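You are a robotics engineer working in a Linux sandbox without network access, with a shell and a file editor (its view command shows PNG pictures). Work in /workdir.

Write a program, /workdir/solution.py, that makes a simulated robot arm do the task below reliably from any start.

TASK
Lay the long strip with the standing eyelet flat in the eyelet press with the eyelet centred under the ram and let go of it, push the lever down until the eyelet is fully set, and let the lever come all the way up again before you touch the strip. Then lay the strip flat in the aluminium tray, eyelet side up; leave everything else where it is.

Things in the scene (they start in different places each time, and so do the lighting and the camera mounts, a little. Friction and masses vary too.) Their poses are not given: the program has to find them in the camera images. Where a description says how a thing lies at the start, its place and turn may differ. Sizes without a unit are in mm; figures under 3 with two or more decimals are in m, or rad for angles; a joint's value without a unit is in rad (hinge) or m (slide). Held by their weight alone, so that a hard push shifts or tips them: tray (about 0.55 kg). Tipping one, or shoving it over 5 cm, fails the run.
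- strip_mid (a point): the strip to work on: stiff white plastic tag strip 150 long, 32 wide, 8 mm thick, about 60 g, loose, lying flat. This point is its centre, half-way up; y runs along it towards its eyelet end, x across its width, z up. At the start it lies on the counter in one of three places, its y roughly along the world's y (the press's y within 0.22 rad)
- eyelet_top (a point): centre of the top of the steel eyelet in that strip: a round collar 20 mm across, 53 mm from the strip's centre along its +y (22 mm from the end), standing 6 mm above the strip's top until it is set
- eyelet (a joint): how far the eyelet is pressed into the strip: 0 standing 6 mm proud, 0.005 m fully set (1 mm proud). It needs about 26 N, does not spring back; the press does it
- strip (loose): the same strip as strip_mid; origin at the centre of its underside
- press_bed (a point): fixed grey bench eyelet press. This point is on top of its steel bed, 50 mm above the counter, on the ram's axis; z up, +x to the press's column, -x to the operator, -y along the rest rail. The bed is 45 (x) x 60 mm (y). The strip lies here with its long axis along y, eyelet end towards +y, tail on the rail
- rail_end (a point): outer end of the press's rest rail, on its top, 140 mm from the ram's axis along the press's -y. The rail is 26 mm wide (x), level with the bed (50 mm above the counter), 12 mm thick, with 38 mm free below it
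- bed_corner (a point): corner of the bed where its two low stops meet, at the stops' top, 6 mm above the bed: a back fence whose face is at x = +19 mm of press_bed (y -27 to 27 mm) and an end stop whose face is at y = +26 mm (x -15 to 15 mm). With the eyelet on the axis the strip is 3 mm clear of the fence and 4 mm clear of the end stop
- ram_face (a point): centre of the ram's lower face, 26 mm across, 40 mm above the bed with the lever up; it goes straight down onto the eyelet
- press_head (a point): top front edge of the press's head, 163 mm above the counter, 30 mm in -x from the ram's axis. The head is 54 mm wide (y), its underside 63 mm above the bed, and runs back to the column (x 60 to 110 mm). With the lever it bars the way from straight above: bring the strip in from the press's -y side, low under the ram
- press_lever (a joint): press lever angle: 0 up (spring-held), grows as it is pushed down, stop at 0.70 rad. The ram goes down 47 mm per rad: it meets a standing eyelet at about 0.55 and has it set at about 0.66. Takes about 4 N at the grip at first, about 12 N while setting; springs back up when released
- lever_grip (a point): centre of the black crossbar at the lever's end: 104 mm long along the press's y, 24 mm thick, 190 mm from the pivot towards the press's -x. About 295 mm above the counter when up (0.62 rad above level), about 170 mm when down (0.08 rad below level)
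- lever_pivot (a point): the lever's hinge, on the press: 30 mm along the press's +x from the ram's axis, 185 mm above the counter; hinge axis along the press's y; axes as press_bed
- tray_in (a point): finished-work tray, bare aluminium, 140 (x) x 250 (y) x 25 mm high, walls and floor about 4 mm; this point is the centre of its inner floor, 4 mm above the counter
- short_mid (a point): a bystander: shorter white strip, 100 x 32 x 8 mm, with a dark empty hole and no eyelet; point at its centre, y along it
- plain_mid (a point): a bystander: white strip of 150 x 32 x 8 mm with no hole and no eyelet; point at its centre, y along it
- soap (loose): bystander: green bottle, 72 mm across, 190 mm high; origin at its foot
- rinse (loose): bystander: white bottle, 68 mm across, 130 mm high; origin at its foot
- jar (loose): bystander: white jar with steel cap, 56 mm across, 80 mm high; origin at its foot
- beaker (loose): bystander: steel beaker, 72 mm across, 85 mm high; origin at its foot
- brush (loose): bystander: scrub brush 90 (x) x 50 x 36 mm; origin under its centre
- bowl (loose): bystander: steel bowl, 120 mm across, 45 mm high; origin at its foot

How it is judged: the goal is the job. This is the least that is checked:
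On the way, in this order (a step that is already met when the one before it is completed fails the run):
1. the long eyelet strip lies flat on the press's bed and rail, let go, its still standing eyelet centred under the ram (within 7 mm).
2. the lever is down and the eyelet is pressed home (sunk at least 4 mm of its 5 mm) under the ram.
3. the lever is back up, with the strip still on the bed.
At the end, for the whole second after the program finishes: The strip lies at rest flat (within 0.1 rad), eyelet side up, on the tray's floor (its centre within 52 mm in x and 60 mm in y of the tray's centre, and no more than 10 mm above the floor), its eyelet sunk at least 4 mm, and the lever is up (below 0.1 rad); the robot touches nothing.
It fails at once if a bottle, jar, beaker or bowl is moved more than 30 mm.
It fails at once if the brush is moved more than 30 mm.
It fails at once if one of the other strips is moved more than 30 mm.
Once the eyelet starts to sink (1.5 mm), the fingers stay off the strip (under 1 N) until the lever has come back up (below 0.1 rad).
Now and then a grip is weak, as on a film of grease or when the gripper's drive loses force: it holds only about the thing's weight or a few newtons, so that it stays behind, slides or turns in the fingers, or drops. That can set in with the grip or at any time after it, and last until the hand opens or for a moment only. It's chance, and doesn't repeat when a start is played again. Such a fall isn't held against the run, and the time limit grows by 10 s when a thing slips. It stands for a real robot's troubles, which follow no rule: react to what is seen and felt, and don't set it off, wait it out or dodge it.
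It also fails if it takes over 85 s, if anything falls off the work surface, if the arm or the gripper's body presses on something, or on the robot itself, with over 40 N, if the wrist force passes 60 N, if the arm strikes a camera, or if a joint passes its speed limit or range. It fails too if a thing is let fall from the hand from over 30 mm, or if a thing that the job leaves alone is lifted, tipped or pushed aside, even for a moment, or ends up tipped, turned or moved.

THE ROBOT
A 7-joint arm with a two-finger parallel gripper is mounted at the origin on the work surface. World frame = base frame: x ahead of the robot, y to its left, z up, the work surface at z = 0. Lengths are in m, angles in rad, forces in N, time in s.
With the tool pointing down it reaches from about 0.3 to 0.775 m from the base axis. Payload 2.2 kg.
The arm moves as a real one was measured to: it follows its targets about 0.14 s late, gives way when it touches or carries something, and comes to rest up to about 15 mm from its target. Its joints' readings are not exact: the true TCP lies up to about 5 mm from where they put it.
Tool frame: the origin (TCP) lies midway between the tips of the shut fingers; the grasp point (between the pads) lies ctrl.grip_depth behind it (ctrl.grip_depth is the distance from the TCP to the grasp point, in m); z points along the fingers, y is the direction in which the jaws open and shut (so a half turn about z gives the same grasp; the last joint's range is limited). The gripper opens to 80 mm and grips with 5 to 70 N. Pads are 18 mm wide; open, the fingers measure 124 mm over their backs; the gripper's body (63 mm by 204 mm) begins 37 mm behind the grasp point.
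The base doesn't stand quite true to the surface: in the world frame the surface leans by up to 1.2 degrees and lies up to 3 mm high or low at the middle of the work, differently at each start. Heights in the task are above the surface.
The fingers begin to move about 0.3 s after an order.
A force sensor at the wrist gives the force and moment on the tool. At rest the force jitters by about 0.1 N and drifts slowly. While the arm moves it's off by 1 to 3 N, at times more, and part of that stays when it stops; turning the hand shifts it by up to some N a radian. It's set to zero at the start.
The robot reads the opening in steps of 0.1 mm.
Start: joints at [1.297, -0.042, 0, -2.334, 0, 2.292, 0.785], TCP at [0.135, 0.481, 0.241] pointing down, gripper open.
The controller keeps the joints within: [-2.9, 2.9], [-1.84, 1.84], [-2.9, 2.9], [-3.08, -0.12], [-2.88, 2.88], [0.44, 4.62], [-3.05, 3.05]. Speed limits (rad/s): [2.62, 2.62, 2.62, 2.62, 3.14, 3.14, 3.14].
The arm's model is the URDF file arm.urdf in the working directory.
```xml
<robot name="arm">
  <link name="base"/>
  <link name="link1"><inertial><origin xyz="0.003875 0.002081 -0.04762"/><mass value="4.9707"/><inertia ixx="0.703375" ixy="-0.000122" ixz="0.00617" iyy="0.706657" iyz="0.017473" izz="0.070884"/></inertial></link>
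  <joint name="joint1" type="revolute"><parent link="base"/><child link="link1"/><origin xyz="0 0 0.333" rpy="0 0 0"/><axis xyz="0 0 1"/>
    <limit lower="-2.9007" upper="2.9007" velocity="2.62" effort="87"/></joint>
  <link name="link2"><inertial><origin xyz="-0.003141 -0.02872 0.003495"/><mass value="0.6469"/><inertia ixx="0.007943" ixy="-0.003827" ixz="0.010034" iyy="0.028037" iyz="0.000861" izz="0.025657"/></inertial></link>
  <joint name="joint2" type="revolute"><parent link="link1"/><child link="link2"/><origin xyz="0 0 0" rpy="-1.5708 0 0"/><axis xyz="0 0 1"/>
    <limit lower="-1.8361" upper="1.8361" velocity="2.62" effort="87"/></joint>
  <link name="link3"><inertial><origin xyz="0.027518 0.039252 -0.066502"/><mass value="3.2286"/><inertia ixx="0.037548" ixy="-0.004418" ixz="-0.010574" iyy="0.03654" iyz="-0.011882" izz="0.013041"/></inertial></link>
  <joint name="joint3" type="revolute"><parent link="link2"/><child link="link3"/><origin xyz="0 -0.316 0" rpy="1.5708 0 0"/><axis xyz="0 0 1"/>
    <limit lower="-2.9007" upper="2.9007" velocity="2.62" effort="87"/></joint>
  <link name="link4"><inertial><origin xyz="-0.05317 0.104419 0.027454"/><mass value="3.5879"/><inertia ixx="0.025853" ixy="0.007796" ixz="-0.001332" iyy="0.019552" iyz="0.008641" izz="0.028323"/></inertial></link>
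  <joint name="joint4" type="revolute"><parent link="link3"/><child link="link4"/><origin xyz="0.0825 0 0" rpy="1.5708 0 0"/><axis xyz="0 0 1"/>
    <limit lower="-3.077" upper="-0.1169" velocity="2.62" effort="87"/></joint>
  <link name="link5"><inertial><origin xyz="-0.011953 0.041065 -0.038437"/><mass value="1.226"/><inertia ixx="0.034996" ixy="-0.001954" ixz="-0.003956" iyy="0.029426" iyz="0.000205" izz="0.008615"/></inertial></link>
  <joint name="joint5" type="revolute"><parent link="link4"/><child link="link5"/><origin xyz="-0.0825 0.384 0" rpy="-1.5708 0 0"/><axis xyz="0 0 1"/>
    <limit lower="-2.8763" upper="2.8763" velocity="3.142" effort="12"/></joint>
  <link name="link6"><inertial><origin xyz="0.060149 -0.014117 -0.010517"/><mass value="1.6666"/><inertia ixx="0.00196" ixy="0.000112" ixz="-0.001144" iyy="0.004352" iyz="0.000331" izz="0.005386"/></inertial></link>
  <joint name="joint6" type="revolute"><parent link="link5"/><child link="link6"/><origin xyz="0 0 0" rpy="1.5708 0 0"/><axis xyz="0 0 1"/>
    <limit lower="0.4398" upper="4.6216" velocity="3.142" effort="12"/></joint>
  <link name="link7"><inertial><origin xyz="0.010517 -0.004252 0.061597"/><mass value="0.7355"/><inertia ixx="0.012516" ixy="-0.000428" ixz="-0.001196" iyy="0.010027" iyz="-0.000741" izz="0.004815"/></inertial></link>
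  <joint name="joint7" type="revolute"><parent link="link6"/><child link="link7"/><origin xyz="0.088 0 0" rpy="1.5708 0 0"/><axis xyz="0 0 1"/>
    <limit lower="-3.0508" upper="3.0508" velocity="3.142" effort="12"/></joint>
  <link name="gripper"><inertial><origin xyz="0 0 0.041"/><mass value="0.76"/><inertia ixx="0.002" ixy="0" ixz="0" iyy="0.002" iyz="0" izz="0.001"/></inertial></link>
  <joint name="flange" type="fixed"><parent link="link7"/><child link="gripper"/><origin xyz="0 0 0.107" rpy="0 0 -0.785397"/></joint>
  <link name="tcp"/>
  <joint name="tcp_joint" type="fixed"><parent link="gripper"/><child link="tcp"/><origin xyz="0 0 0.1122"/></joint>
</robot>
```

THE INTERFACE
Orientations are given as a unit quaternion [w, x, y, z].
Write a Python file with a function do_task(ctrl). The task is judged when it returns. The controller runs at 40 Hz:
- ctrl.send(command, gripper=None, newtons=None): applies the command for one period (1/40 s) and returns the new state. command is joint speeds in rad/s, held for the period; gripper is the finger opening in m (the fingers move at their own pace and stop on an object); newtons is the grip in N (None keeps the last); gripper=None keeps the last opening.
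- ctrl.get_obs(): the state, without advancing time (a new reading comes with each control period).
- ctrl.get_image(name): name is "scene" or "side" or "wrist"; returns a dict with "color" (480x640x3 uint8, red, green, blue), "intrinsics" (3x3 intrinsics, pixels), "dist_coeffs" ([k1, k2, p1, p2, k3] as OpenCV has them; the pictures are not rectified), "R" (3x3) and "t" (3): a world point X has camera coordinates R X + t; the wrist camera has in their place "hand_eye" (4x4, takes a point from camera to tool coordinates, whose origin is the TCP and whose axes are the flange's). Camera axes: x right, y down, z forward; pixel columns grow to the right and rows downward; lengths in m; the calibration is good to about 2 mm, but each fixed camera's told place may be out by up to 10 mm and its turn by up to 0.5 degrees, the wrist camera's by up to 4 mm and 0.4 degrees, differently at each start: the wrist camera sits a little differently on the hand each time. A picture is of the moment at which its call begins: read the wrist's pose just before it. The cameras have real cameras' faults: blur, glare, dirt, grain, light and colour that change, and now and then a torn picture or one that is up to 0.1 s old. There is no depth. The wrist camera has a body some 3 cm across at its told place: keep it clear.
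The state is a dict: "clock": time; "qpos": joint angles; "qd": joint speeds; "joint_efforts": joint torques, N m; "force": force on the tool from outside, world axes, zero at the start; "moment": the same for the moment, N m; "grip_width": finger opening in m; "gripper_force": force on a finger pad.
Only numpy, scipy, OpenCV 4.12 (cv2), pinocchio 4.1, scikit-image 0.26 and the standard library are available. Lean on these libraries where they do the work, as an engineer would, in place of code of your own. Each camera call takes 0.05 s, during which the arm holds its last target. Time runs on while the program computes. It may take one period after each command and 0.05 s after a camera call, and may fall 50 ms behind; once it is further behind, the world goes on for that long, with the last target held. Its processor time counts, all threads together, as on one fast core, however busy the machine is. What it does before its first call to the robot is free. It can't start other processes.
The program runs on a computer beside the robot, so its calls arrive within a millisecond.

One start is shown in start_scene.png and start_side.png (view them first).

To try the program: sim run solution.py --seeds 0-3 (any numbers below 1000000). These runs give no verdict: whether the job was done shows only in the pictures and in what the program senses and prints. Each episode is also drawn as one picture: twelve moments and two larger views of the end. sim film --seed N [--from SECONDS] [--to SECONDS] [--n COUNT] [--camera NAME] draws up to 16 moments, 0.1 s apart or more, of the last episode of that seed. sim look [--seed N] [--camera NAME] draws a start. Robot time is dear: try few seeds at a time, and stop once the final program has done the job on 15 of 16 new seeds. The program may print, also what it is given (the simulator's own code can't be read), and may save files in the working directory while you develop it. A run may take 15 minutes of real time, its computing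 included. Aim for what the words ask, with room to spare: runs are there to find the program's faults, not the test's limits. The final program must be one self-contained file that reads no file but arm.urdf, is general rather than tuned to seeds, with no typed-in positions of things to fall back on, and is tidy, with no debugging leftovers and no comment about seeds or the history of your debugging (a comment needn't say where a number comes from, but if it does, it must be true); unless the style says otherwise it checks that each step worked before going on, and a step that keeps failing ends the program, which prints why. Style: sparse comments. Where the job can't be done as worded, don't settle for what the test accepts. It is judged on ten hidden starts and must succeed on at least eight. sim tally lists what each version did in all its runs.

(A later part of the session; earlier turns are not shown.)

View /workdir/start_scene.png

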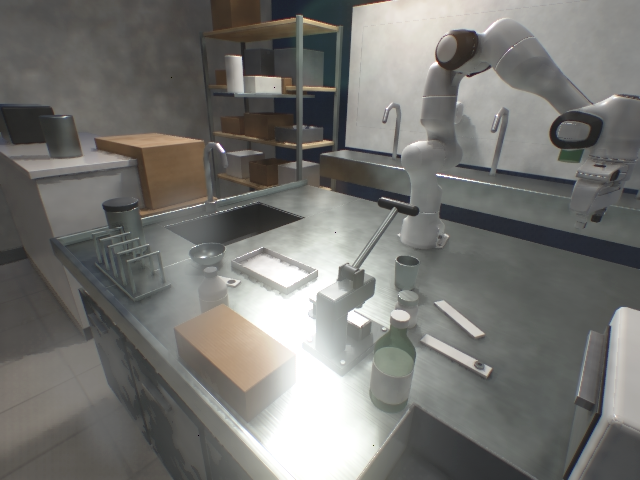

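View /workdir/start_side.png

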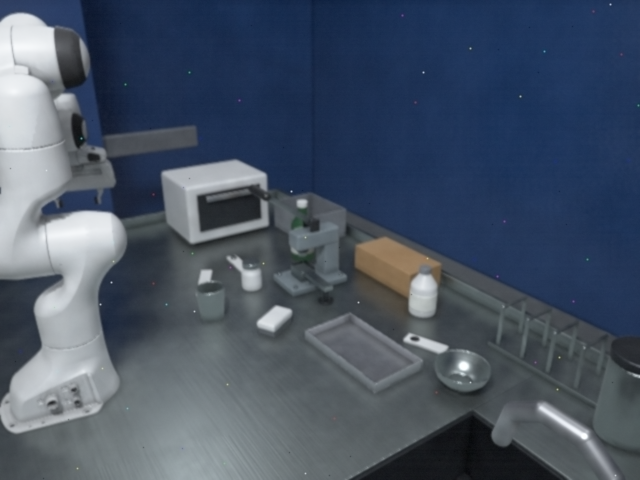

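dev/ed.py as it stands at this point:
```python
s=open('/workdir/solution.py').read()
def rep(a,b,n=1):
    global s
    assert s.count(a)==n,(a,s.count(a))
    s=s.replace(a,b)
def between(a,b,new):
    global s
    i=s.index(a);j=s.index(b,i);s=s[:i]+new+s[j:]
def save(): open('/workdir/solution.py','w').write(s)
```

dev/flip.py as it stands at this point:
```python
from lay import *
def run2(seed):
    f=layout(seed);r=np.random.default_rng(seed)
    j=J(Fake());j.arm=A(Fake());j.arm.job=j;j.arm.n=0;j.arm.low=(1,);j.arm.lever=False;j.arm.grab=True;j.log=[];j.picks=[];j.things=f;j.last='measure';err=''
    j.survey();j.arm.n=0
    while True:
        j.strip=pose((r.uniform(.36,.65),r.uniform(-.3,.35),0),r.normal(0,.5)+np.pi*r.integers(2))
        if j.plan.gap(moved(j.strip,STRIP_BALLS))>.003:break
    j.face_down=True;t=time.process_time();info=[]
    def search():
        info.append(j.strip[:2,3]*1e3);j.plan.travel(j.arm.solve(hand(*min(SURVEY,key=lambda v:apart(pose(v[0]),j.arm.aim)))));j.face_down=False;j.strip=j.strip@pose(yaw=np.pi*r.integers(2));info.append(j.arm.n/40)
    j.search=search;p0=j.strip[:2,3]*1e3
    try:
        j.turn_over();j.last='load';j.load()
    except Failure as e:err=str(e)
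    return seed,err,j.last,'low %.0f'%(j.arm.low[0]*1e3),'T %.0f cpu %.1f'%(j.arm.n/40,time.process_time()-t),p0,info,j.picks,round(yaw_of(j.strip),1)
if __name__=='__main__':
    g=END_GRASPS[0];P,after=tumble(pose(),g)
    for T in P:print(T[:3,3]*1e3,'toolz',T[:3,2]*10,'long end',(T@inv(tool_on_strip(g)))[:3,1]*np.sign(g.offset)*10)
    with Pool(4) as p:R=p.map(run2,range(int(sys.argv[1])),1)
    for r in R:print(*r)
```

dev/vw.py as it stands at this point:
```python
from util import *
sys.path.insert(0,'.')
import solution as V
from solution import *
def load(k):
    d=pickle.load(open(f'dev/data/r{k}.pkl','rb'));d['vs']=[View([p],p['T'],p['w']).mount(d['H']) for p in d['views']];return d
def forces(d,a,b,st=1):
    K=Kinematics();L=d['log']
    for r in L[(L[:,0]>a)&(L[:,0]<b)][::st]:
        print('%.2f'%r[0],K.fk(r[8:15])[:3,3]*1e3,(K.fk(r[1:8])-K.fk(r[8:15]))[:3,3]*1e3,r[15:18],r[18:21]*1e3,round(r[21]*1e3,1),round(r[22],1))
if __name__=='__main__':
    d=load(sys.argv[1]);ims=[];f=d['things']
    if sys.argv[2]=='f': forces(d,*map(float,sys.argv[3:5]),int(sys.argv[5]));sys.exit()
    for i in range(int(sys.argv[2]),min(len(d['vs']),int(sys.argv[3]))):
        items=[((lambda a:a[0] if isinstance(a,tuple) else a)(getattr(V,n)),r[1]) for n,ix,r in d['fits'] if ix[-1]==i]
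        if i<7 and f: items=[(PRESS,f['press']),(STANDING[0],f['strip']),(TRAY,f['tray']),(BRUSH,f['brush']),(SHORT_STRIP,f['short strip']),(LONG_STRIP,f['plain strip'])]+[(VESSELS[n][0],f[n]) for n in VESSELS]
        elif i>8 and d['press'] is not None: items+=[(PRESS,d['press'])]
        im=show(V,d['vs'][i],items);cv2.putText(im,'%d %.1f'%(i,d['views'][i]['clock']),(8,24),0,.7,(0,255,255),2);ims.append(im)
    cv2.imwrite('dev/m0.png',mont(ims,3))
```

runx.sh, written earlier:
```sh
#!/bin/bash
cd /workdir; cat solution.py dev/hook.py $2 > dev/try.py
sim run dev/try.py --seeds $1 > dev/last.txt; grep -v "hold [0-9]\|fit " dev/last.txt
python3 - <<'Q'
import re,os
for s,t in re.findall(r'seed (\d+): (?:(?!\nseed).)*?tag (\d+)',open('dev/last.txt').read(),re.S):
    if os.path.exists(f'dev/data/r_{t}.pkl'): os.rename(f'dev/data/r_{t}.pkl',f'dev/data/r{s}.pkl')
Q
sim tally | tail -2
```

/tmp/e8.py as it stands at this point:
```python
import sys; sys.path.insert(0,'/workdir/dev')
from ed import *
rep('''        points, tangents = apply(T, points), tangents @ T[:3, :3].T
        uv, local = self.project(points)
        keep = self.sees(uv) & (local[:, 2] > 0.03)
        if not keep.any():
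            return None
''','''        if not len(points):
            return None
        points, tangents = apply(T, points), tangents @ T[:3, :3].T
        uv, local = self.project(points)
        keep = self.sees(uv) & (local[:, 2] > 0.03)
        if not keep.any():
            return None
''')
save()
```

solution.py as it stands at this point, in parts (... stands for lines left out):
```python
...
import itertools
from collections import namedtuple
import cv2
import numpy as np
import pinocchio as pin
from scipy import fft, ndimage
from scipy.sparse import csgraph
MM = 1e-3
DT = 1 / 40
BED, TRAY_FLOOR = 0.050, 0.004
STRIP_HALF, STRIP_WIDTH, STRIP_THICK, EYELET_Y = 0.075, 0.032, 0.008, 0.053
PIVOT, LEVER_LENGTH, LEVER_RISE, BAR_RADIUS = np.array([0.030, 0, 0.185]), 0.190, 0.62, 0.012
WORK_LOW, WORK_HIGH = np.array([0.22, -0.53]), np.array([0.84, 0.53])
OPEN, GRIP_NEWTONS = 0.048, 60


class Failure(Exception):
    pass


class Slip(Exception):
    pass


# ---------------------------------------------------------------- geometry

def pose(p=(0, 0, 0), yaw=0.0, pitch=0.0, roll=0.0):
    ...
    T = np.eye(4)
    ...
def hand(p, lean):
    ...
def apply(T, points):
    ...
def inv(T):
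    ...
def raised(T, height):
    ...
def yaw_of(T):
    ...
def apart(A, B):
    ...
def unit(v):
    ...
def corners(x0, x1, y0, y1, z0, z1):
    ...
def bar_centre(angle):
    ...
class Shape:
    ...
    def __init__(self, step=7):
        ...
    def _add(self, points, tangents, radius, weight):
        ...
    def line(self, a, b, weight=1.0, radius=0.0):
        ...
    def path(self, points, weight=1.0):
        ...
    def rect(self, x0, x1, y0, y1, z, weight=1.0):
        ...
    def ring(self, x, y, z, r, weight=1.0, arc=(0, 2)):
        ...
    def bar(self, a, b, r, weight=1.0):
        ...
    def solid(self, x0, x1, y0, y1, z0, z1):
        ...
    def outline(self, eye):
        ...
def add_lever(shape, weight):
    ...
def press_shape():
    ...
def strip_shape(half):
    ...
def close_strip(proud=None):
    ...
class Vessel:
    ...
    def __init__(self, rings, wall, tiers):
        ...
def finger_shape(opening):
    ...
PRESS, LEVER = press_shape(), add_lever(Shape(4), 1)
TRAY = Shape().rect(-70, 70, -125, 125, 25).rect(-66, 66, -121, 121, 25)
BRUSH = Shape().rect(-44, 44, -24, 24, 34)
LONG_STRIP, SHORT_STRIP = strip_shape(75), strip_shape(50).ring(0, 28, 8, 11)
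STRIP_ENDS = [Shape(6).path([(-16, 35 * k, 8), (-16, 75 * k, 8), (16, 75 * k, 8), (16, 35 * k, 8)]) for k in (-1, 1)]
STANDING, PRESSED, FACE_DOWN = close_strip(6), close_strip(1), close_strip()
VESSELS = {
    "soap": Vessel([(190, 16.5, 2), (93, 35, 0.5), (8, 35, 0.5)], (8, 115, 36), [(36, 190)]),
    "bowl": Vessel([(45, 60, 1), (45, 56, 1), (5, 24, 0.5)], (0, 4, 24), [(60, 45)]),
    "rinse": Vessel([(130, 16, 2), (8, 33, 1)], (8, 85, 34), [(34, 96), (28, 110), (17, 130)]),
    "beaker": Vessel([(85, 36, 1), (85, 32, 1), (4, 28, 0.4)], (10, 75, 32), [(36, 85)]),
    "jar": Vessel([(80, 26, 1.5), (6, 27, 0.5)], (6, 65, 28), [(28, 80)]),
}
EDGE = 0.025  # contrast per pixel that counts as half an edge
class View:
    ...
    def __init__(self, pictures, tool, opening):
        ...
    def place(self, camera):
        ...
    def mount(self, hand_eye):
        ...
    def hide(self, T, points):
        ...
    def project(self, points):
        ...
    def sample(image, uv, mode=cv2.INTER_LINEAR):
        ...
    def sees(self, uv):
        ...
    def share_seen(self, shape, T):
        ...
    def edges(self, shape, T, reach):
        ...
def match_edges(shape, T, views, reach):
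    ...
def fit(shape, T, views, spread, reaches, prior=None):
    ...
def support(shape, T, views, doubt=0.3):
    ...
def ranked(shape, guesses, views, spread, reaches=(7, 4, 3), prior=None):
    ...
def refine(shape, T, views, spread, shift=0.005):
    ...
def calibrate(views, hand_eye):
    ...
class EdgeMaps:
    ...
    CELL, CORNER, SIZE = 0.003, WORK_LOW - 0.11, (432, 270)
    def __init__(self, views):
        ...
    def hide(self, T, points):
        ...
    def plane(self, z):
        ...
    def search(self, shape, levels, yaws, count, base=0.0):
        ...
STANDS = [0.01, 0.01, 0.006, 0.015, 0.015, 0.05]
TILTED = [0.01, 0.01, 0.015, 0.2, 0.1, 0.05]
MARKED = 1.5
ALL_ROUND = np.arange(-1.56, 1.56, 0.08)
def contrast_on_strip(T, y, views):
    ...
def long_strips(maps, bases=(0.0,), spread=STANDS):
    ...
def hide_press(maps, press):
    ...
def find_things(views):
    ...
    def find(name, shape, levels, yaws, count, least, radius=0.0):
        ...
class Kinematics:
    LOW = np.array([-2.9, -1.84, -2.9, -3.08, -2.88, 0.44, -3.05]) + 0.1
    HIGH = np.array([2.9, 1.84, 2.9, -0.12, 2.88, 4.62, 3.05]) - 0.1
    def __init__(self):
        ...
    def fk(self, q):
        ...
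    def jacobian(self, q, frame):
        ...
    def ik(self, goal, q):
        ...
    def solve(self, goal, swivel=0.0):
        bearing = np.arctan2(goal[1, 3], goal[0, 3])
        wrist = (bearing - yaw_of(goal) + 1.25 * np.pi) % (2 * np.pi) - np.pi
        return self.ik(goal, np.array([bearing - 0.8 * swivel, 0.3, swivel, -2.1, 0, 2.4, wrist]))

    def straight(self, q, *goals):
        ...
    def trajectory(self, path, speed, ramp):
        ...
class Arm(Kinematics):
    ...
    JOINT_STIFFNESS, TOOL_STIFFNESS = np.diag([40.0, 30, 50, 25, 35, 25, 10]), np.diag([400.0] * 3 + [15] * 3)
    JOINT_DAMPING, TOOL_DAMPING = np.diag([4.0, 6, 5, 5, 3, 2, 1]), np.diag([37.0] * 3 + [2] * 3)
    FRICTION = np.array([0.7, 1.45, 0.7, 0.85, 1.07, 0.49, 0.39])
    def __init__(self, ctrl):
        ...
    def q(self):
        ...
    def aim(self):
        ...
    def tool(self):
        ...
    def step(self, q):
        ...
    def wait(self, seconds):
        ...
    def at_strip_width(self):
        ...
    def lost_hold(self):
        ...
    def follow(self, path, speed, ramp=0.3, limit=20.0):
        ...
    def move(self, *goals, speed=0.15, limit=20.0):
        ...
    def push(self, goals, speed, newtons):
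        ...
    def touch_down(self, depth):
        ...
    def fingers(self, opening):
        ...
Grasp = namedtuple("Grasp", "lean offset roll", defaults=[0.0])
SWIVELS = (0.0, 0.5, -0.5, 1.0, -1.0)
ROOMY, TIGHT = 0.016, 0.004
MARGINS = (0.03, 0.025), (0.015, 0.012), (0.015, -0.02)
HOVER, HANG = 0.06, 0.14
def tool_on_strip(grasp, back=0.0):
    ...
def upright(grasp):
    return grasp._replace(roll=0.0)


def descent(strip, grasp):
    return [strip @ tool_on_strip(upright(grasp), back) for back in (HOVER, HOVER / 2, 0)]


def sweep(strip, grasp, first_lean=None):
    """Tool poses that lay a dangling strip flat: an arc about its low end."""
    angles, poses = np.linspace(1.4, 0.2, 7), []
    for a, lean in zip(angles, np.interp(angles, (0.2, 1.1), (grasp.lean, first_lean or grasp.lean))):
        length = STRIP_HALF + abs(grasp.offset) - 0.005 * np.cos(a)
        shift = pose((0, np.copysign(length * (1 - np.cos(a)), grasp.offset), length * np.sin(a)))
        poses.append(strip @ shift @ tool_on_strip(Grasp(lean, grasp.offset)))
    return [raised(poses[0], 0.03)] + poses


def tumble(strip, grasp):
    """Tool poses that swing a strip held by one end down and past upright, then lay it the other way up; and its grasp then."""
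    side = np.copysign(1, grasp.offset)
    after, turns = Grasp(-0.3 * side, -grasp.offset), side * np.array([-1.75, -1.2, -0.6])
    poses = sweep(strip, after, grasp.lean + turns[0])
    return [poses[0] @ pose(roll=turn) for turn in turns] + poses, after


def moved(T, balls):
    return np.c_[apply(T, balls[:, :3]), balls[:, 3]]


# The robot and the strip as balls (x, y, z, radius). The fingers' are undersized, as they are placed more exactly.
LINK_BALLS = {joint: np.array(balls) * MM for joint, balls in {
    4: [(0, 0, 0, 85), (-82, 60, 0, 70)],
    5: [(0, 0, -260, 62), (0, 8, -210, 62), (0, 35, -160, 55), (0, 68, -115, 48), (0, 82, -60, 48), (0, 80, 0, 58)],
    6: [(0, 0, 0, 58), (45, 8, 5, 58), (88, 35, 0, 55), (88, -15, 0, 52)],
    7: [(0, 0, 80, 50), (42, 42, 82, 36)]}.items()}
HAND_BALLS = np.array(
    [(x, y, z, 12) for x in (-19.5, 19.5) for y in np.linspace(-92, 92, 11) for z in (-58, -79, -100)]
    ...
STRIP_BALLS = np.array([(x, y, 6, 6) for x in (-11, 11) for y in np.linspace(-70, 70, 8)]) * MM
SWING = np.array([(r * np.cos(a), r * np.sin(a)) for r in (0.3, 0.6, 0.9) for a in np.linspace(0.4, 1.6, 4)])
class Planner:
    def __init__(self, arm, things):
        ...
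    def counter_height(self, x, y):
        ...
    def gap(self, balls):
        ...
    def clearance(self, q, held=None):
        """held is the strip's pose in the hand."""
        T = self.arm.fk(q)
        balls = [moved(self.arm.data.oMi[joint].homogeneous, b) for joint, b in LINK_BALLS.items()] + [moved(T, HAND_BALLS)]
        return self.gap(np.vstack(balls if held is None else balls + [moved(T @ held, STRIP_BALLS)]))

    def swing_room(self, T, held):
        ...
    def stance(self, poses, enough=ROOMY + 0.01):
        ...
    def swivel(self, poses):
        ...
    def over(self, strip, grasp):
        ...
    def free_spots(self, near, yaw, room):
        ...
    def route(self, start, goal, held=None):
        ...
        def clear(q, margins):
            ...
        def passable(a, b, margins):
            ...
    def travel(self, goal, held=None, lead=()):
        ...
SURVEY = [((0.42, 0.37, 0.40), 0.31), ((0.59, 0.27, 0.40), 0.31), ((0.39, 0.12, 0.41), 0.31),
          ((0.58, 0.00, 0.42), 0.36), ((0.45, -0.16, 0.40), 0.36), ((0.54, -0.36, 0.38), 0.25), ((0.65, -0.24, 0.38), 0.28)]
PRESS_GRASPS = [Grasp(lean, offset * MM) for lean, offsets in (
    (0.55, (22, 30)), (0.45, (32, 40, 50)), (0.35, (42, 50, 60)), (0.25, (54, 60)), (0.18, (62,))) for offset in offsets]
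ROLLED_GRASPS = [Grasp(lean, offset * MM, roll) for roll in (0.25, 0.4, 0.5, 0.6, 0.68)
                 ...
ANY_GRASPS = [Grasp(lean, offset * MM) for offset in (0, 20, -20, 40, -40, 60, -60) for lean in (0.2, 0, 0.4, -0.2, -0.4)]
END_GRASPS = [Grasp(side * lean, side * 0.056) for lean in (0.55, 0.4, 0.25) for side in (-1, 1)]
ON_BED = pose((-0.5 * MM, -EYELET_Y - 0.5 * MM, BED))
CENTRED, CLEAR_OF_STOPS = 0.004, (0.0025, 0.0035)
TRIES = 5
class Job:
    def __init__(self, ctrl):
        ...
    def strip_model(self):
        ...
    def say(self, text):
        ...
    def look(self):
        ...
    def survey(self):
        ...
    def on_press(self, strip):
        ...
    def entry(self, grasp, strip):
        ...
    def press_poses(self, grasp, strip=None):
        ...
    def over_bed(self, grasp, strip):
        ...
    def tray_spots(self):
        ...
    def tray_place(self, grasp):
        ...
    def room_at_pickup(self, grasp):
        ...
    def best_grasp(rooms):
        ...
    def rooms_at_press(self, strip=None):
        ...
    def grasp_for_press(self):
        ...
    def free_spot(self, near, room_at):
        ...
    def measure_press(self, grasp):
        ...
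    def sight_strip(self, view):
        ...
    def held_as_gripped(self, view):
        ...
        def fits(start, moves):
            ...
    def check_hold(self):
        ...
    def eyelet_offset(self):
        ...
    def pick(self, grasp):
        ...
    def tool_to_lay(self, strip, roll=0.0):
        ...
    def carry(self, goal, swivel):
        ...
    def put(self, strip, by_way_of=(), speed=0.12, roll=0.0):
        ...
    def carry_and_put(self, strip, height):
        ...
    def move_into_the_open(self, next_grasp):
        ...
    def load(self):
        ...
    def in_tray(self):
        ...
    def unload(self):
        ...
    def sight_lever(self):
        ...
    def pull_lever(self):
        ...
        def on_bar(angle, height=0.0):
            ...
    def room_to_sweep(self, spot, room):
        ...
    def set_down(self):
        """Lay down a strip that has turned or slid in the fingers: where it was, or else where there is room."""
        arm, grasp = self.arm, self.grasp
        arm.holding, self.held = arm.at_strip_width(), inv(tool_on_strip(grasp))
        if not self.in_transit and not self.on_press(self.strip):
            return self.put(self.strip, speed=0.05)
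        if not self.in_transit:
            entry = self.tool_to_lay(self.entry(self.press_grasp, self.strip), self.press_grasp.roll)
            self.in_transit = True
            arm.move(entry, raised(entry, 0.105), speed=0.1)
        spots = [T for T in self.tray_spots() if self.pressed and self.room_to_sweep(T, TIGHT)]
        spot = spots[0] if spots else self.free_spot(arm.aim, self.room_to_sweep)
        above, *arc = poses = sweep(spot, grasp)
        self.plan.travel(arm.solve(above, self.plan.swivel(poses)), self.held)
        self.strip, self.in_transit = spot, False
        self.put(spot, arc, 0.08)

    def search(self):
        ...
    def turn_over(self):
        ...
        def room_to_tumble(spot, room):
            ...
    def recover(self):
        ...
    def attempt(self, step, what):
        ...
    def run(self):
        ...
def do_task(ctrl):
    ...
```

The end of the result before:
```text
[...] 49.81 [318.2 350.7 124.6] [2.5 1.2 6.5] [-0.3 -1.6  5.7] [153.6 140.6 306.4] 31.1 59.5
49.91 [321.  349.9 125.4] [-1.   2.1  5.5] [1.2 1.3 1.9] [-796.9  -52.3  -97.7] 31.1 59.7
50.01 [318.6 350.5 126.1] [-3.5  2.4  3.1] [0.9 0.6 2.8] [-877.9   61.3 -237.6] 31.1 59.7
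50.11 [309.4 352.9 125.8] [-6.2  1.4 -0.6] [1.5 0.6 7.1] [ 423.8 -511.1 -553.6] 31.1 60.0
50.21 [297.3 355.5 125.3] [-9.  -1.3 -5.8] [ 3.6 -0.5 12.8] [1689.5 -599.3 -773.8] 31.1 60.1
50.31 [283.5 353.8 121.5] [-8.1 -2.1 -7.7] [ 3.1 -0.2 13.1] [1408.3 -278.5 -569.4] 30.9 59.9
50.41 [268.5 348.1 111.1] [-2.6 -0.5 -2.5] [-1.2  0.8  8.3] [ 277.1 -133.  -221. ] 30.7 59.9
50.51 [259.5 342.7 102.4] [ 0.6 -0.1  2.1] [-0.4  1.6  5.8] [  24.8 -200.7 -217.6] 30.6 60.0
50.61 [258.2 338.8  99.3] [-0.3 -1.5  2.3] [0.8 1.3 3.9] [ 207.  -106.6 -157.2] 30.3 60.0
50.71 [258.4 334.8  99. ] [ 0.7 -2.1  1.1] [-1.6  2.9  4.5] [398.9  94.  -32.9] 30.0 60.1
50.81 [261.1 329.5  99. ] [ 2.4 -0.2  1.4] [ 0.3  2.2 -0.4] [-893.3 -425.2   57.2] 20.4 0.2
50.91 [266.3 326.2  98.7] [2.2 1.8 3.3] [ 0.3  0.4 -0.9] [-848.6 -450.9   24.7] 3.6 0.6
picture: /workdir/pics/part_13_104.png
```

```bash
cd /workdir && cat > /tmp/e11.py <<'P'
import sys; sys.path.insert(0,'/workdir/dev')
from ed import *
rep('class Slip(Exception):','class Slip(Failure):')
between('def sweep(','def moved(','''def sweep(strip, grasp, steepest=1.4, first_lean=None):
    """Tool poses that lay a dangling strip flat: an arc about its low end."""
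    angles, poses = np.linspace(steepest, 0.2, 7), []
    for a, lean in zip(angles, np.interp(angles, (0.2, 0.85), (grasp.lean, first_lean or grasp.lean))):
        length = STRIP_HALF + abs(grasp.offset) - 0.005 * np.cos(a)
        shift = pose((0, np.copysign(length * (1 - np.cos(a)), grasp.offset), length * np.sin(a)))
        poses.append(strip @ shift @ tool_on_strip(Grasp(lean, grasp.offset)))
    return [raised(poses[0], 0.03)] + poses


def tumble(strip, grasp):
    """Tool poses that swing a strip held by one end down past upright and lay it the other way up, and the grasp after."""
    side, steepest = np.copysign(1, grasp.offset), 1.2
    after, turn = Grasp(-0.45 * side, -grasp.offset), side * (steepest - np.pi)
    poses = sweep(strip, after, steepest, grasp.lean + turn)
    return [poses[0] @ pose(roll=share * turn) for share in (1, 2 / 3, 1 / 3)] + poses, after


''')
rep('''        wrist = (bearing - yaw_of(goal) + 1.25 * np.pi) % (2 * np.pi) - np.pi''',
    '''        wrist = (bearing - np.arctan2(goal[1, 1], goal[0, 1]) + 0.75 * np.pi) % (2 * np.pi) - np.pi''')
rep('''        balls = [moved(self.arm.data.oMi[joint].homogeneous, b) for joint, b in LINK_BALLS.items()] + [moved(T, HAND_BALLS)]
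        return self.gap(np.vstack(balls if held is None else balls + [moved(T @ held, STRIP_BALLS)]))
''','''        links = np.vstack([moved(self.arm.data.oMi[joint].homogeneous, balls) for joint, balls in LINK_BALLS.items()])
        balls = [links, moved(T, HAND_BALLS)] + ([] if held is None else [moved(T @ held, STRIP_BALLS)])
        return min(self.gap(np.vstack(balls)), (links[:, 2] - links[:, 3]).min() - self.counter_height(*T[:2, 3]))
''')
rep('''        self.plan.travel(arm.solve(above, self.plan.swivel(poses)), self.held)
''','''        self.carry(above, self.plan.swivel(poses))
''')
save()
P
python3 /tmp/e11.py; OMP_NUM_THREADS=1 python3 dev/flip.py 40 | cut -c1-150 | awk 'NR<=11 || /no |reach/'; cat > dev/flip_first.py <<'P'

_mp = Job.measure_press
def _m(self, g):
    _mp(self, g); self.face_down = True
    try: self.turn_over()
    except Slip as s:
        self.say('dev: ' + str(s))
        if self.held is not None: raise
Job.measure_press = _m
P
dev/runx.sh 104 dev/flip_first.py; grep "fit " dev/last.txt
```

```text
[  0.   26.4 160.3] toolz [ 0.  -5.2 -8.5] long end [ -0. -10.   0.]
[  0.   26.4 160.3] toolz [  0.   1. -10.] long end [-0. -8. -6.]
[  0.   26.4 160.3] toolz [ 0.   6.8 -7.4] long end [-0.  -2.7 -9.6]
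[  0.   26.4 160.3] toolz [ 0.   9.8 -1.8] long end [-0.   3.6 -9.3]
[  0.   26.4 130.3] toolz [ 0.   9.8 -1.8] long end [-0.   3.6 -9.3]
[  0.    6.7 120.2] toolz [ 0.   9.8 -1.8] long end [-0.   3.6 -9.3]
[  0.  -10.9 107.2] toolz [ 0.   9.8 -1.8] long end [-0.   3.6 -9.3]
[  0.  -26.1  91.2] toolz [ 0.   9.2 -3.9] long end [-0.   1.5 -9.9]
[  0.  -38.4  72.6] toolz [ 0.  8. -6.] long end [ -0.   -0.9 -10. ]
[  0.  -47.6  52. ] toolz [ 0.   6.4 -7.7] long end [-0.  -3.2 -9.5]
[  0.  -53.5  30. ] toolz [ 0.   4.3 -9. ] long end [-0.  -5.4 -8.4]
3 no room for the hand at the strip pick0 low 1000 T 0 cpu 0.4 [406.3 177.5] [] [(-0.55, -0.056, 0.0)] -1.5
5 no room for the hand at the strip pick0 low 1000 T 0 cpu 3.8 [593.5 225.2] [] [(0.25, 0.056, 0.0)] -0.1
6 no room for the hand at the strip pick0 low 1000 T 0 cpu 1.5 [ 606.6 -294.2] [] [(-0.55, -0.056, 0.0)] -0.5
8 no room for the hand at the strip pick0 low 1000 T 0 cpu 0.3 [542.5 -12. ] [] [(0.55, 0.056, 0.0)] -0.2
9 no room for the hand at the strip pick0 low 1000 T 0 cpu 1.1 [645.2 210. ] [] [(-0.55, -0.056, 0.0)] -0.3
14 no room for the hand at the strip pick0 low 1000 T 0 cpu 0.7 [378.4 120.5] [] [(0.4, 0.056, 0.0)] 1.4
23 no room for the hand at the strip pick0 low 1000 T 0 cpu 1.0 [561.2 116.9] [] [(0.25, 0.056, 0.0)] -0.0
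24 no room for the hand at the strip pick0 low 1000 T 0 cpu 1.8 [575.3 233.2] [] [(-0.55, -0.056, 0.0)] -0.6
26 no room for the hand at the strip pick0 low 1000 T 0 cpu 1.9 [ 502.6 -147.6] [] [(-0.55, -0.056, 0.0)] 0.6
seed 104: ran (29.23 s, 5.03 s of it while the program computed)
  peaks (forces smoothed over 0.04 s; joint_speed as a share of its limit): {'wrist_N': 9.83, 'joint_speed': 0.54}
  printed:
      8.2 s  found the press at [0.575 0.04 ], the strip at [0.548 0.261] and the tray at [ 0.485 -0.329]
     13.8 s  pick Grasp(lean=-0.55, offset=-0.056, roll=0.0) room 25
     21.6 s    picked w=30.9
     27.9 s  dev: the strip left the fingers
     27.9 s  stopped: the strip left the fingers
    46, in do_task
        job.run()
        ~~~~~~~^^
      File "/workdir/dev/try.py", line 1300, in run
        self.measure_press(self.grasp_for_press()[0])
        ~~~~~~~~~~~~~~~~~~^^^^^^^^^^^^^^^^^^^^^^^^^^^
      File "/workdir/dev/try.py", line 1359, in _m
        try: self.turn_over()
             ~~~~~~~~~~~~~~^^
      File "/workdir/dev/try.py", line 1258, in turn_over
        self.put(spot, poses[4:], 0.08)
        ~~~~~~~~^^^^^^^^^^^^^^^^^^^^^^^
      File "/workdir/dev/try.py", line 1098, in put
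        arm.move(*by_way_of, raised(tool, doubt), speed=speed)
        ~~~~~~~~^^^^^^^^^^^^^^^^^^^^^^^^^^^^^^^^^^^^^^^^^^^^^^
      File "/workdir/dev/try.py", line 601, in move
        self.follow(self.straight(self.q, *goals), speed, limit=limit)
        ~~~~~~~~~~~^^^^^^^^^^^^^^^^^^^^^^^^^^^^^^^^^^^^^^^^^^^^^^^^^^^
      File "/workdir/dev/try.py", line 598, in follow
        raise Slip("the strip left the fingers")
    program.Slip: the strip left the fingers
    
    tag 33304 steps 21.9
seed 104 drawn, picture: /workdir/pics/film_45_104.png
1 run
version 18, dev/try.py: 1 runs, on seeds 104; peak wrist force 10 N, highest fall 12 mm, largest shift of a thing to be left alone 0 mm
The program as it stands hasn't run.
            fit PRESS [7] 0.36 [-0.3  1.9 -1.3  2.1 -0.8  7.2]
            fit PRESS [7, 8] 0.47 [ 0.5  0.1  1.6 -2.6 -4.3 -3.6]
            fit FACE_DOWN [9] 0.5 [ 2.5 -2.1  4.1 -1.5  0.1 15. ]
```

```bash
cd /workdir && python3 dev/vw.py 104 f 25.5 28.5 2; sim film --seed 104 --from 24.6 --to 29 --n 12 --camera wrist
```

View /workdir/pics/part_14_104.png

```text
25.51 [325.  351.2 162.4] [-1.2  0.3 -0.4] [ 1.3  1.4 -0.8] [-1483.2   242.4    22.6] 30.9 60.0
25.56 [325.  351.4 162.5] [-1.1  0.1 -0.5] [ 0.1 -0.4 -1.6] [-1509.9   260.1    30.1] 30.9 60.0
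25.61 [325.  351.5 162.8] [-1.  -0.1 -0.6] [ 0.3 -0.8  0.3] [-1523.9   244.8    30.1] 30.9 60.0
25.66 [325.  351.6 163. ] [-0.9 -0.1 -0.8] [-2.   0.2 -0.3] [-1562.    263.4    28.8] 30.9 60.0
25.71 [325.1 351.4 163.2] [-0.9  0.  -0.8] [-1.1  1.1 -0. ] [-1566.5   256.4    38.5] 30.9 60.0
25.76 [325.2 351.  163.2] [-0.9  0.3 -0.6] [-1.   1.  -0.8] [-1581.3   251.4    35.3] 30.9 60.0
25.81 [325.5 350.3 162.8] [-1.2  0.7 -0.1] [-1.2  0.6 -1.5] [-1604.1   258.     49.6] 30.9 60.0
25.86 [325.8 349.9 162.2] [-1.5  1.2  0.6] [ 0.3 -0.1 -1.3] [-1665.1   249.6    -0. ] 30.9 60.0
25.91 [325.7 349.9 162.1] [-1.3  1.1  0.8] [ 0.7  0.6 -0.9] [-1705.4   276.4   -65.4] 30.9 60.0
25.96 [325.5 350.5 163. ] [-1.1  0.5 -0.3] [0.4 0.6 0.2] [-1551.5   240.     20.8] 30.9 60.0
26.01 [325.4 350.8 163.4] [-1.   0.2 -1.4] [0.4 0.7 0.7] [-1506.8   239.6    39. ] 30.9 60.0
26.06 [325.3 350.7 162.7] [-0.9  0.4 -2.3] [0.5 0.1 1.1] [-1517.    239.3     7. ] 30.9 60.0
26.11 [324.9 350.3 160.7] [-0.6  0.8 -3.2] [0.2 0.3 1.6] [-1531.6   254.2     4.3] 30.9 60.0
26.16 [324.2 350.2 157.4] [ 0.1  0.8 -3.6] [-0.3 -0.7  0.7] [-1588.6   251.1    28.9] 30.9 60.0
26.21 [323.6 350.7 153.6] [ 0.8  0.4 -3.8] [-0.3  0.9 -0.1] [-1547.    250.9    57.6] 30.9 60.0
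26.26 [323.2 351.1 149.1] [ 1.2 -0.1 -3.2] [ 0.1  0.6 -0.1] [-1599.1   251.2    54.6] 30.9 60.0
26.31 [323.4 351.3 144.4] [ 0.9 -0.2 -2.6] [-0.3  1.5 -0.9] [-1628.1   270.1    91.4] 30.9 60.0
26.36 [324.3 351.2 140.1] [ 0.1 -0.4 -2.1] [ 1.4  1.8 -1.1] [-1620.5   251.     -4.9] 30.9 60.0
26.41 [324.7 350.6 136. ] [-0.6 -0.9 -1.5] [ 0.7  1.9 -0.5] [-1636.8   256.4    47.9] 30.9 60.0
26.46 [324.8 349.3 132.5] [-1.  -1.6 -0.7] [-0.9  2.6 -1.3] [-1629.9   268.     28.1] 30.9 60.0
26.51 [324.6 347.1 129.8] [-1.3 -2.3 -0.1] [-0.9  0.5 -0.4] [-1663.    270.4   -18.7] 30.9 60.0
26.56 [324.1 344.4 128.6] [-1.3 -3.1 -0.9] [1.  1.2 1.1] [-1214.7   193.6    38.6] 30.9 60.0
26.61 [323.7 341.1 128. ] [-1.5 -3.3 -2.1] [0.1 1.  3. ] [-960.8  179.6   68.1] 30.9 60.0
26.66 [323.4 337.4 127.1] [-1.7 -3.  -3.1] [-0.2  0.5  3.2] [-782.4  158.6   17.1] 30.9 60.0
26.71 [322.8 333.9 126. ] [-1.7 -2.9 -4.1] [0.5 2.1 3.8] [-554.3   85.2   -6.1] 30.9 60.0
26.76 [322.1 330.5 124.4] [-1.6 -2.7 -4.7] [0.4 0.9 6.2] [-61.   -4.  -29.6] 30.9 60.0
26.81 [321.6 327.2 122.7] [-1.6 -2.7 -5.3] [0.8 1.1 8.4] [457.1 -69.   12.1] 30.9 60.0
26.86 [321.2 324.  120.9] [-1.7 -2.7 -5.9] [-0.8 -0.2 10.3] [ 979.2 -100.3  109. ] 30.9 60.0
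26.91 [320.8 320.5 118.6] [-1.9 -2.3 -5.9] [ 0.3  0.4 12.1] [1088.  -217.1  123.9] 30.9 60.0
26.96 [320.2 317.1 115.9] [-1.9 -1.8 -5.8] [-0.  -3.2  8.4] [668.3 -28.2 140.6] 30.9 60.0
27.01 [319.5 313.8 112.7] [-1.6 -1.3 -5.3] [ 0.2 -1.7  7.7] [664.6 -54.7  37.2] 30.9 60.0
27.06 [318.6 310.3 107.4] [-1.3 -0.6 -2.9] [-0.7  0.8  5.4] [194.6 -80.5 -31.2] 30.8 60.0
27.11 [317.7 307.1 102.3] [-0.8 -0.1 -0.7] [-0.7 -0.   5. ] [-63.5  -6.9 -54.4] 30.8 60.0
27.16 [317.1 304.5  98.5] [-0.7 -0.2  0.1] [ 0.  -0.4  5.7] [-63.5   8.6  26.9] 30.7 60.0
27.21 [316.6 302.1  95.7] [-0.7 -0.5 -0. ] [0.4 0.9 6. ] [ -86.2  -36.5 -115. ] 30.7 60.0
27.26 [316.  299.9  93.2] [-0.5 -0.7 -0.7] [0.7 2.3 4.6] [-181.5  -65.9 -213.9] 30.7 60.0
27.31 [315.2 297.6  90.8] [-0.1 -0.8 -1.5] [-0.3  1.5  6.6] [-124.5  -88.3 -163.2] 30.7 60.0
27.36 [314.8 295.4  88.2] [-0.  -0.8 -2.3] [-0.3 -0.7  5.5] [ 90.1 -13.  -14.1] 30.6 60.0
27.41 [314.5 293.1  85.5] [-0.1 -0.7 -2.9] [ 0.2 -2.3  7. ] [113.2  14.5  25.5] 30.4 60.0
27.46 [314.2 290.8  82.4] [-0.2 -0.6 -3.2] [-0.1  0.1  8.3] [139.7  10.6  70.2] 30.3 60.0
27.51 [313.8 288.6  78.9] [-0.1 -0.4 -3.1] [ 0.2 -0.6  7.4] [ 88.2 -39.3 -37.4] 30.2 60.0
27.56 [313.3 286.6  74.9] [ 0.  -0.3 -2.6] [-0.8  0.   5.4] [-92.8 -13.  -28.9] 29.8 60.0
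27.61 [312.9 284.6  71.1] [ 0.1 -0.1 -2.4] [-1.3 -0.1  5.1] [-678.9    6.   -97.3] 28.7 63.3
27.66 [312.2 282.6  66.8] [ 0.5  0.3 -1.7] [-0.8  0.4  5.8] [-147.1  135.2  196.6] 20.9 73.7
27.71 [311.1 281.4  62.7] [ 1.4  0.1 -0.7] [ 1.9  2.7 -0. ] [-1024.4   199.2    51.1] 12.2 0.1
27.76 [310.5 280.2  58.9] [1.8 0.3 0.7] [ 1.6  1.5 -0.7] [-1155.7   202.3    14.4] 4.4 0.0
27.81 [310.6 280.1  56.6] [ 1.6 -0.3  1.3] [ 1.4  1.2 -1.2] [-1026.    178.5    34. ] 1.6 0.0
27.86 [311.1 280.1  55.4] [ 1.  -0.6  1.5] [ 0.9  0.8 -0.9] [-979.7  171.    23.4] 0.5 0.0
27.91 [311.7 279.5  55.4] [ 0.4 -0.1  1.4] [0.7 0.7 0.1] [-994.7  144.2  -24.6] 0.5 0.0
picture: /workdir/pics/part_14_104.png
```

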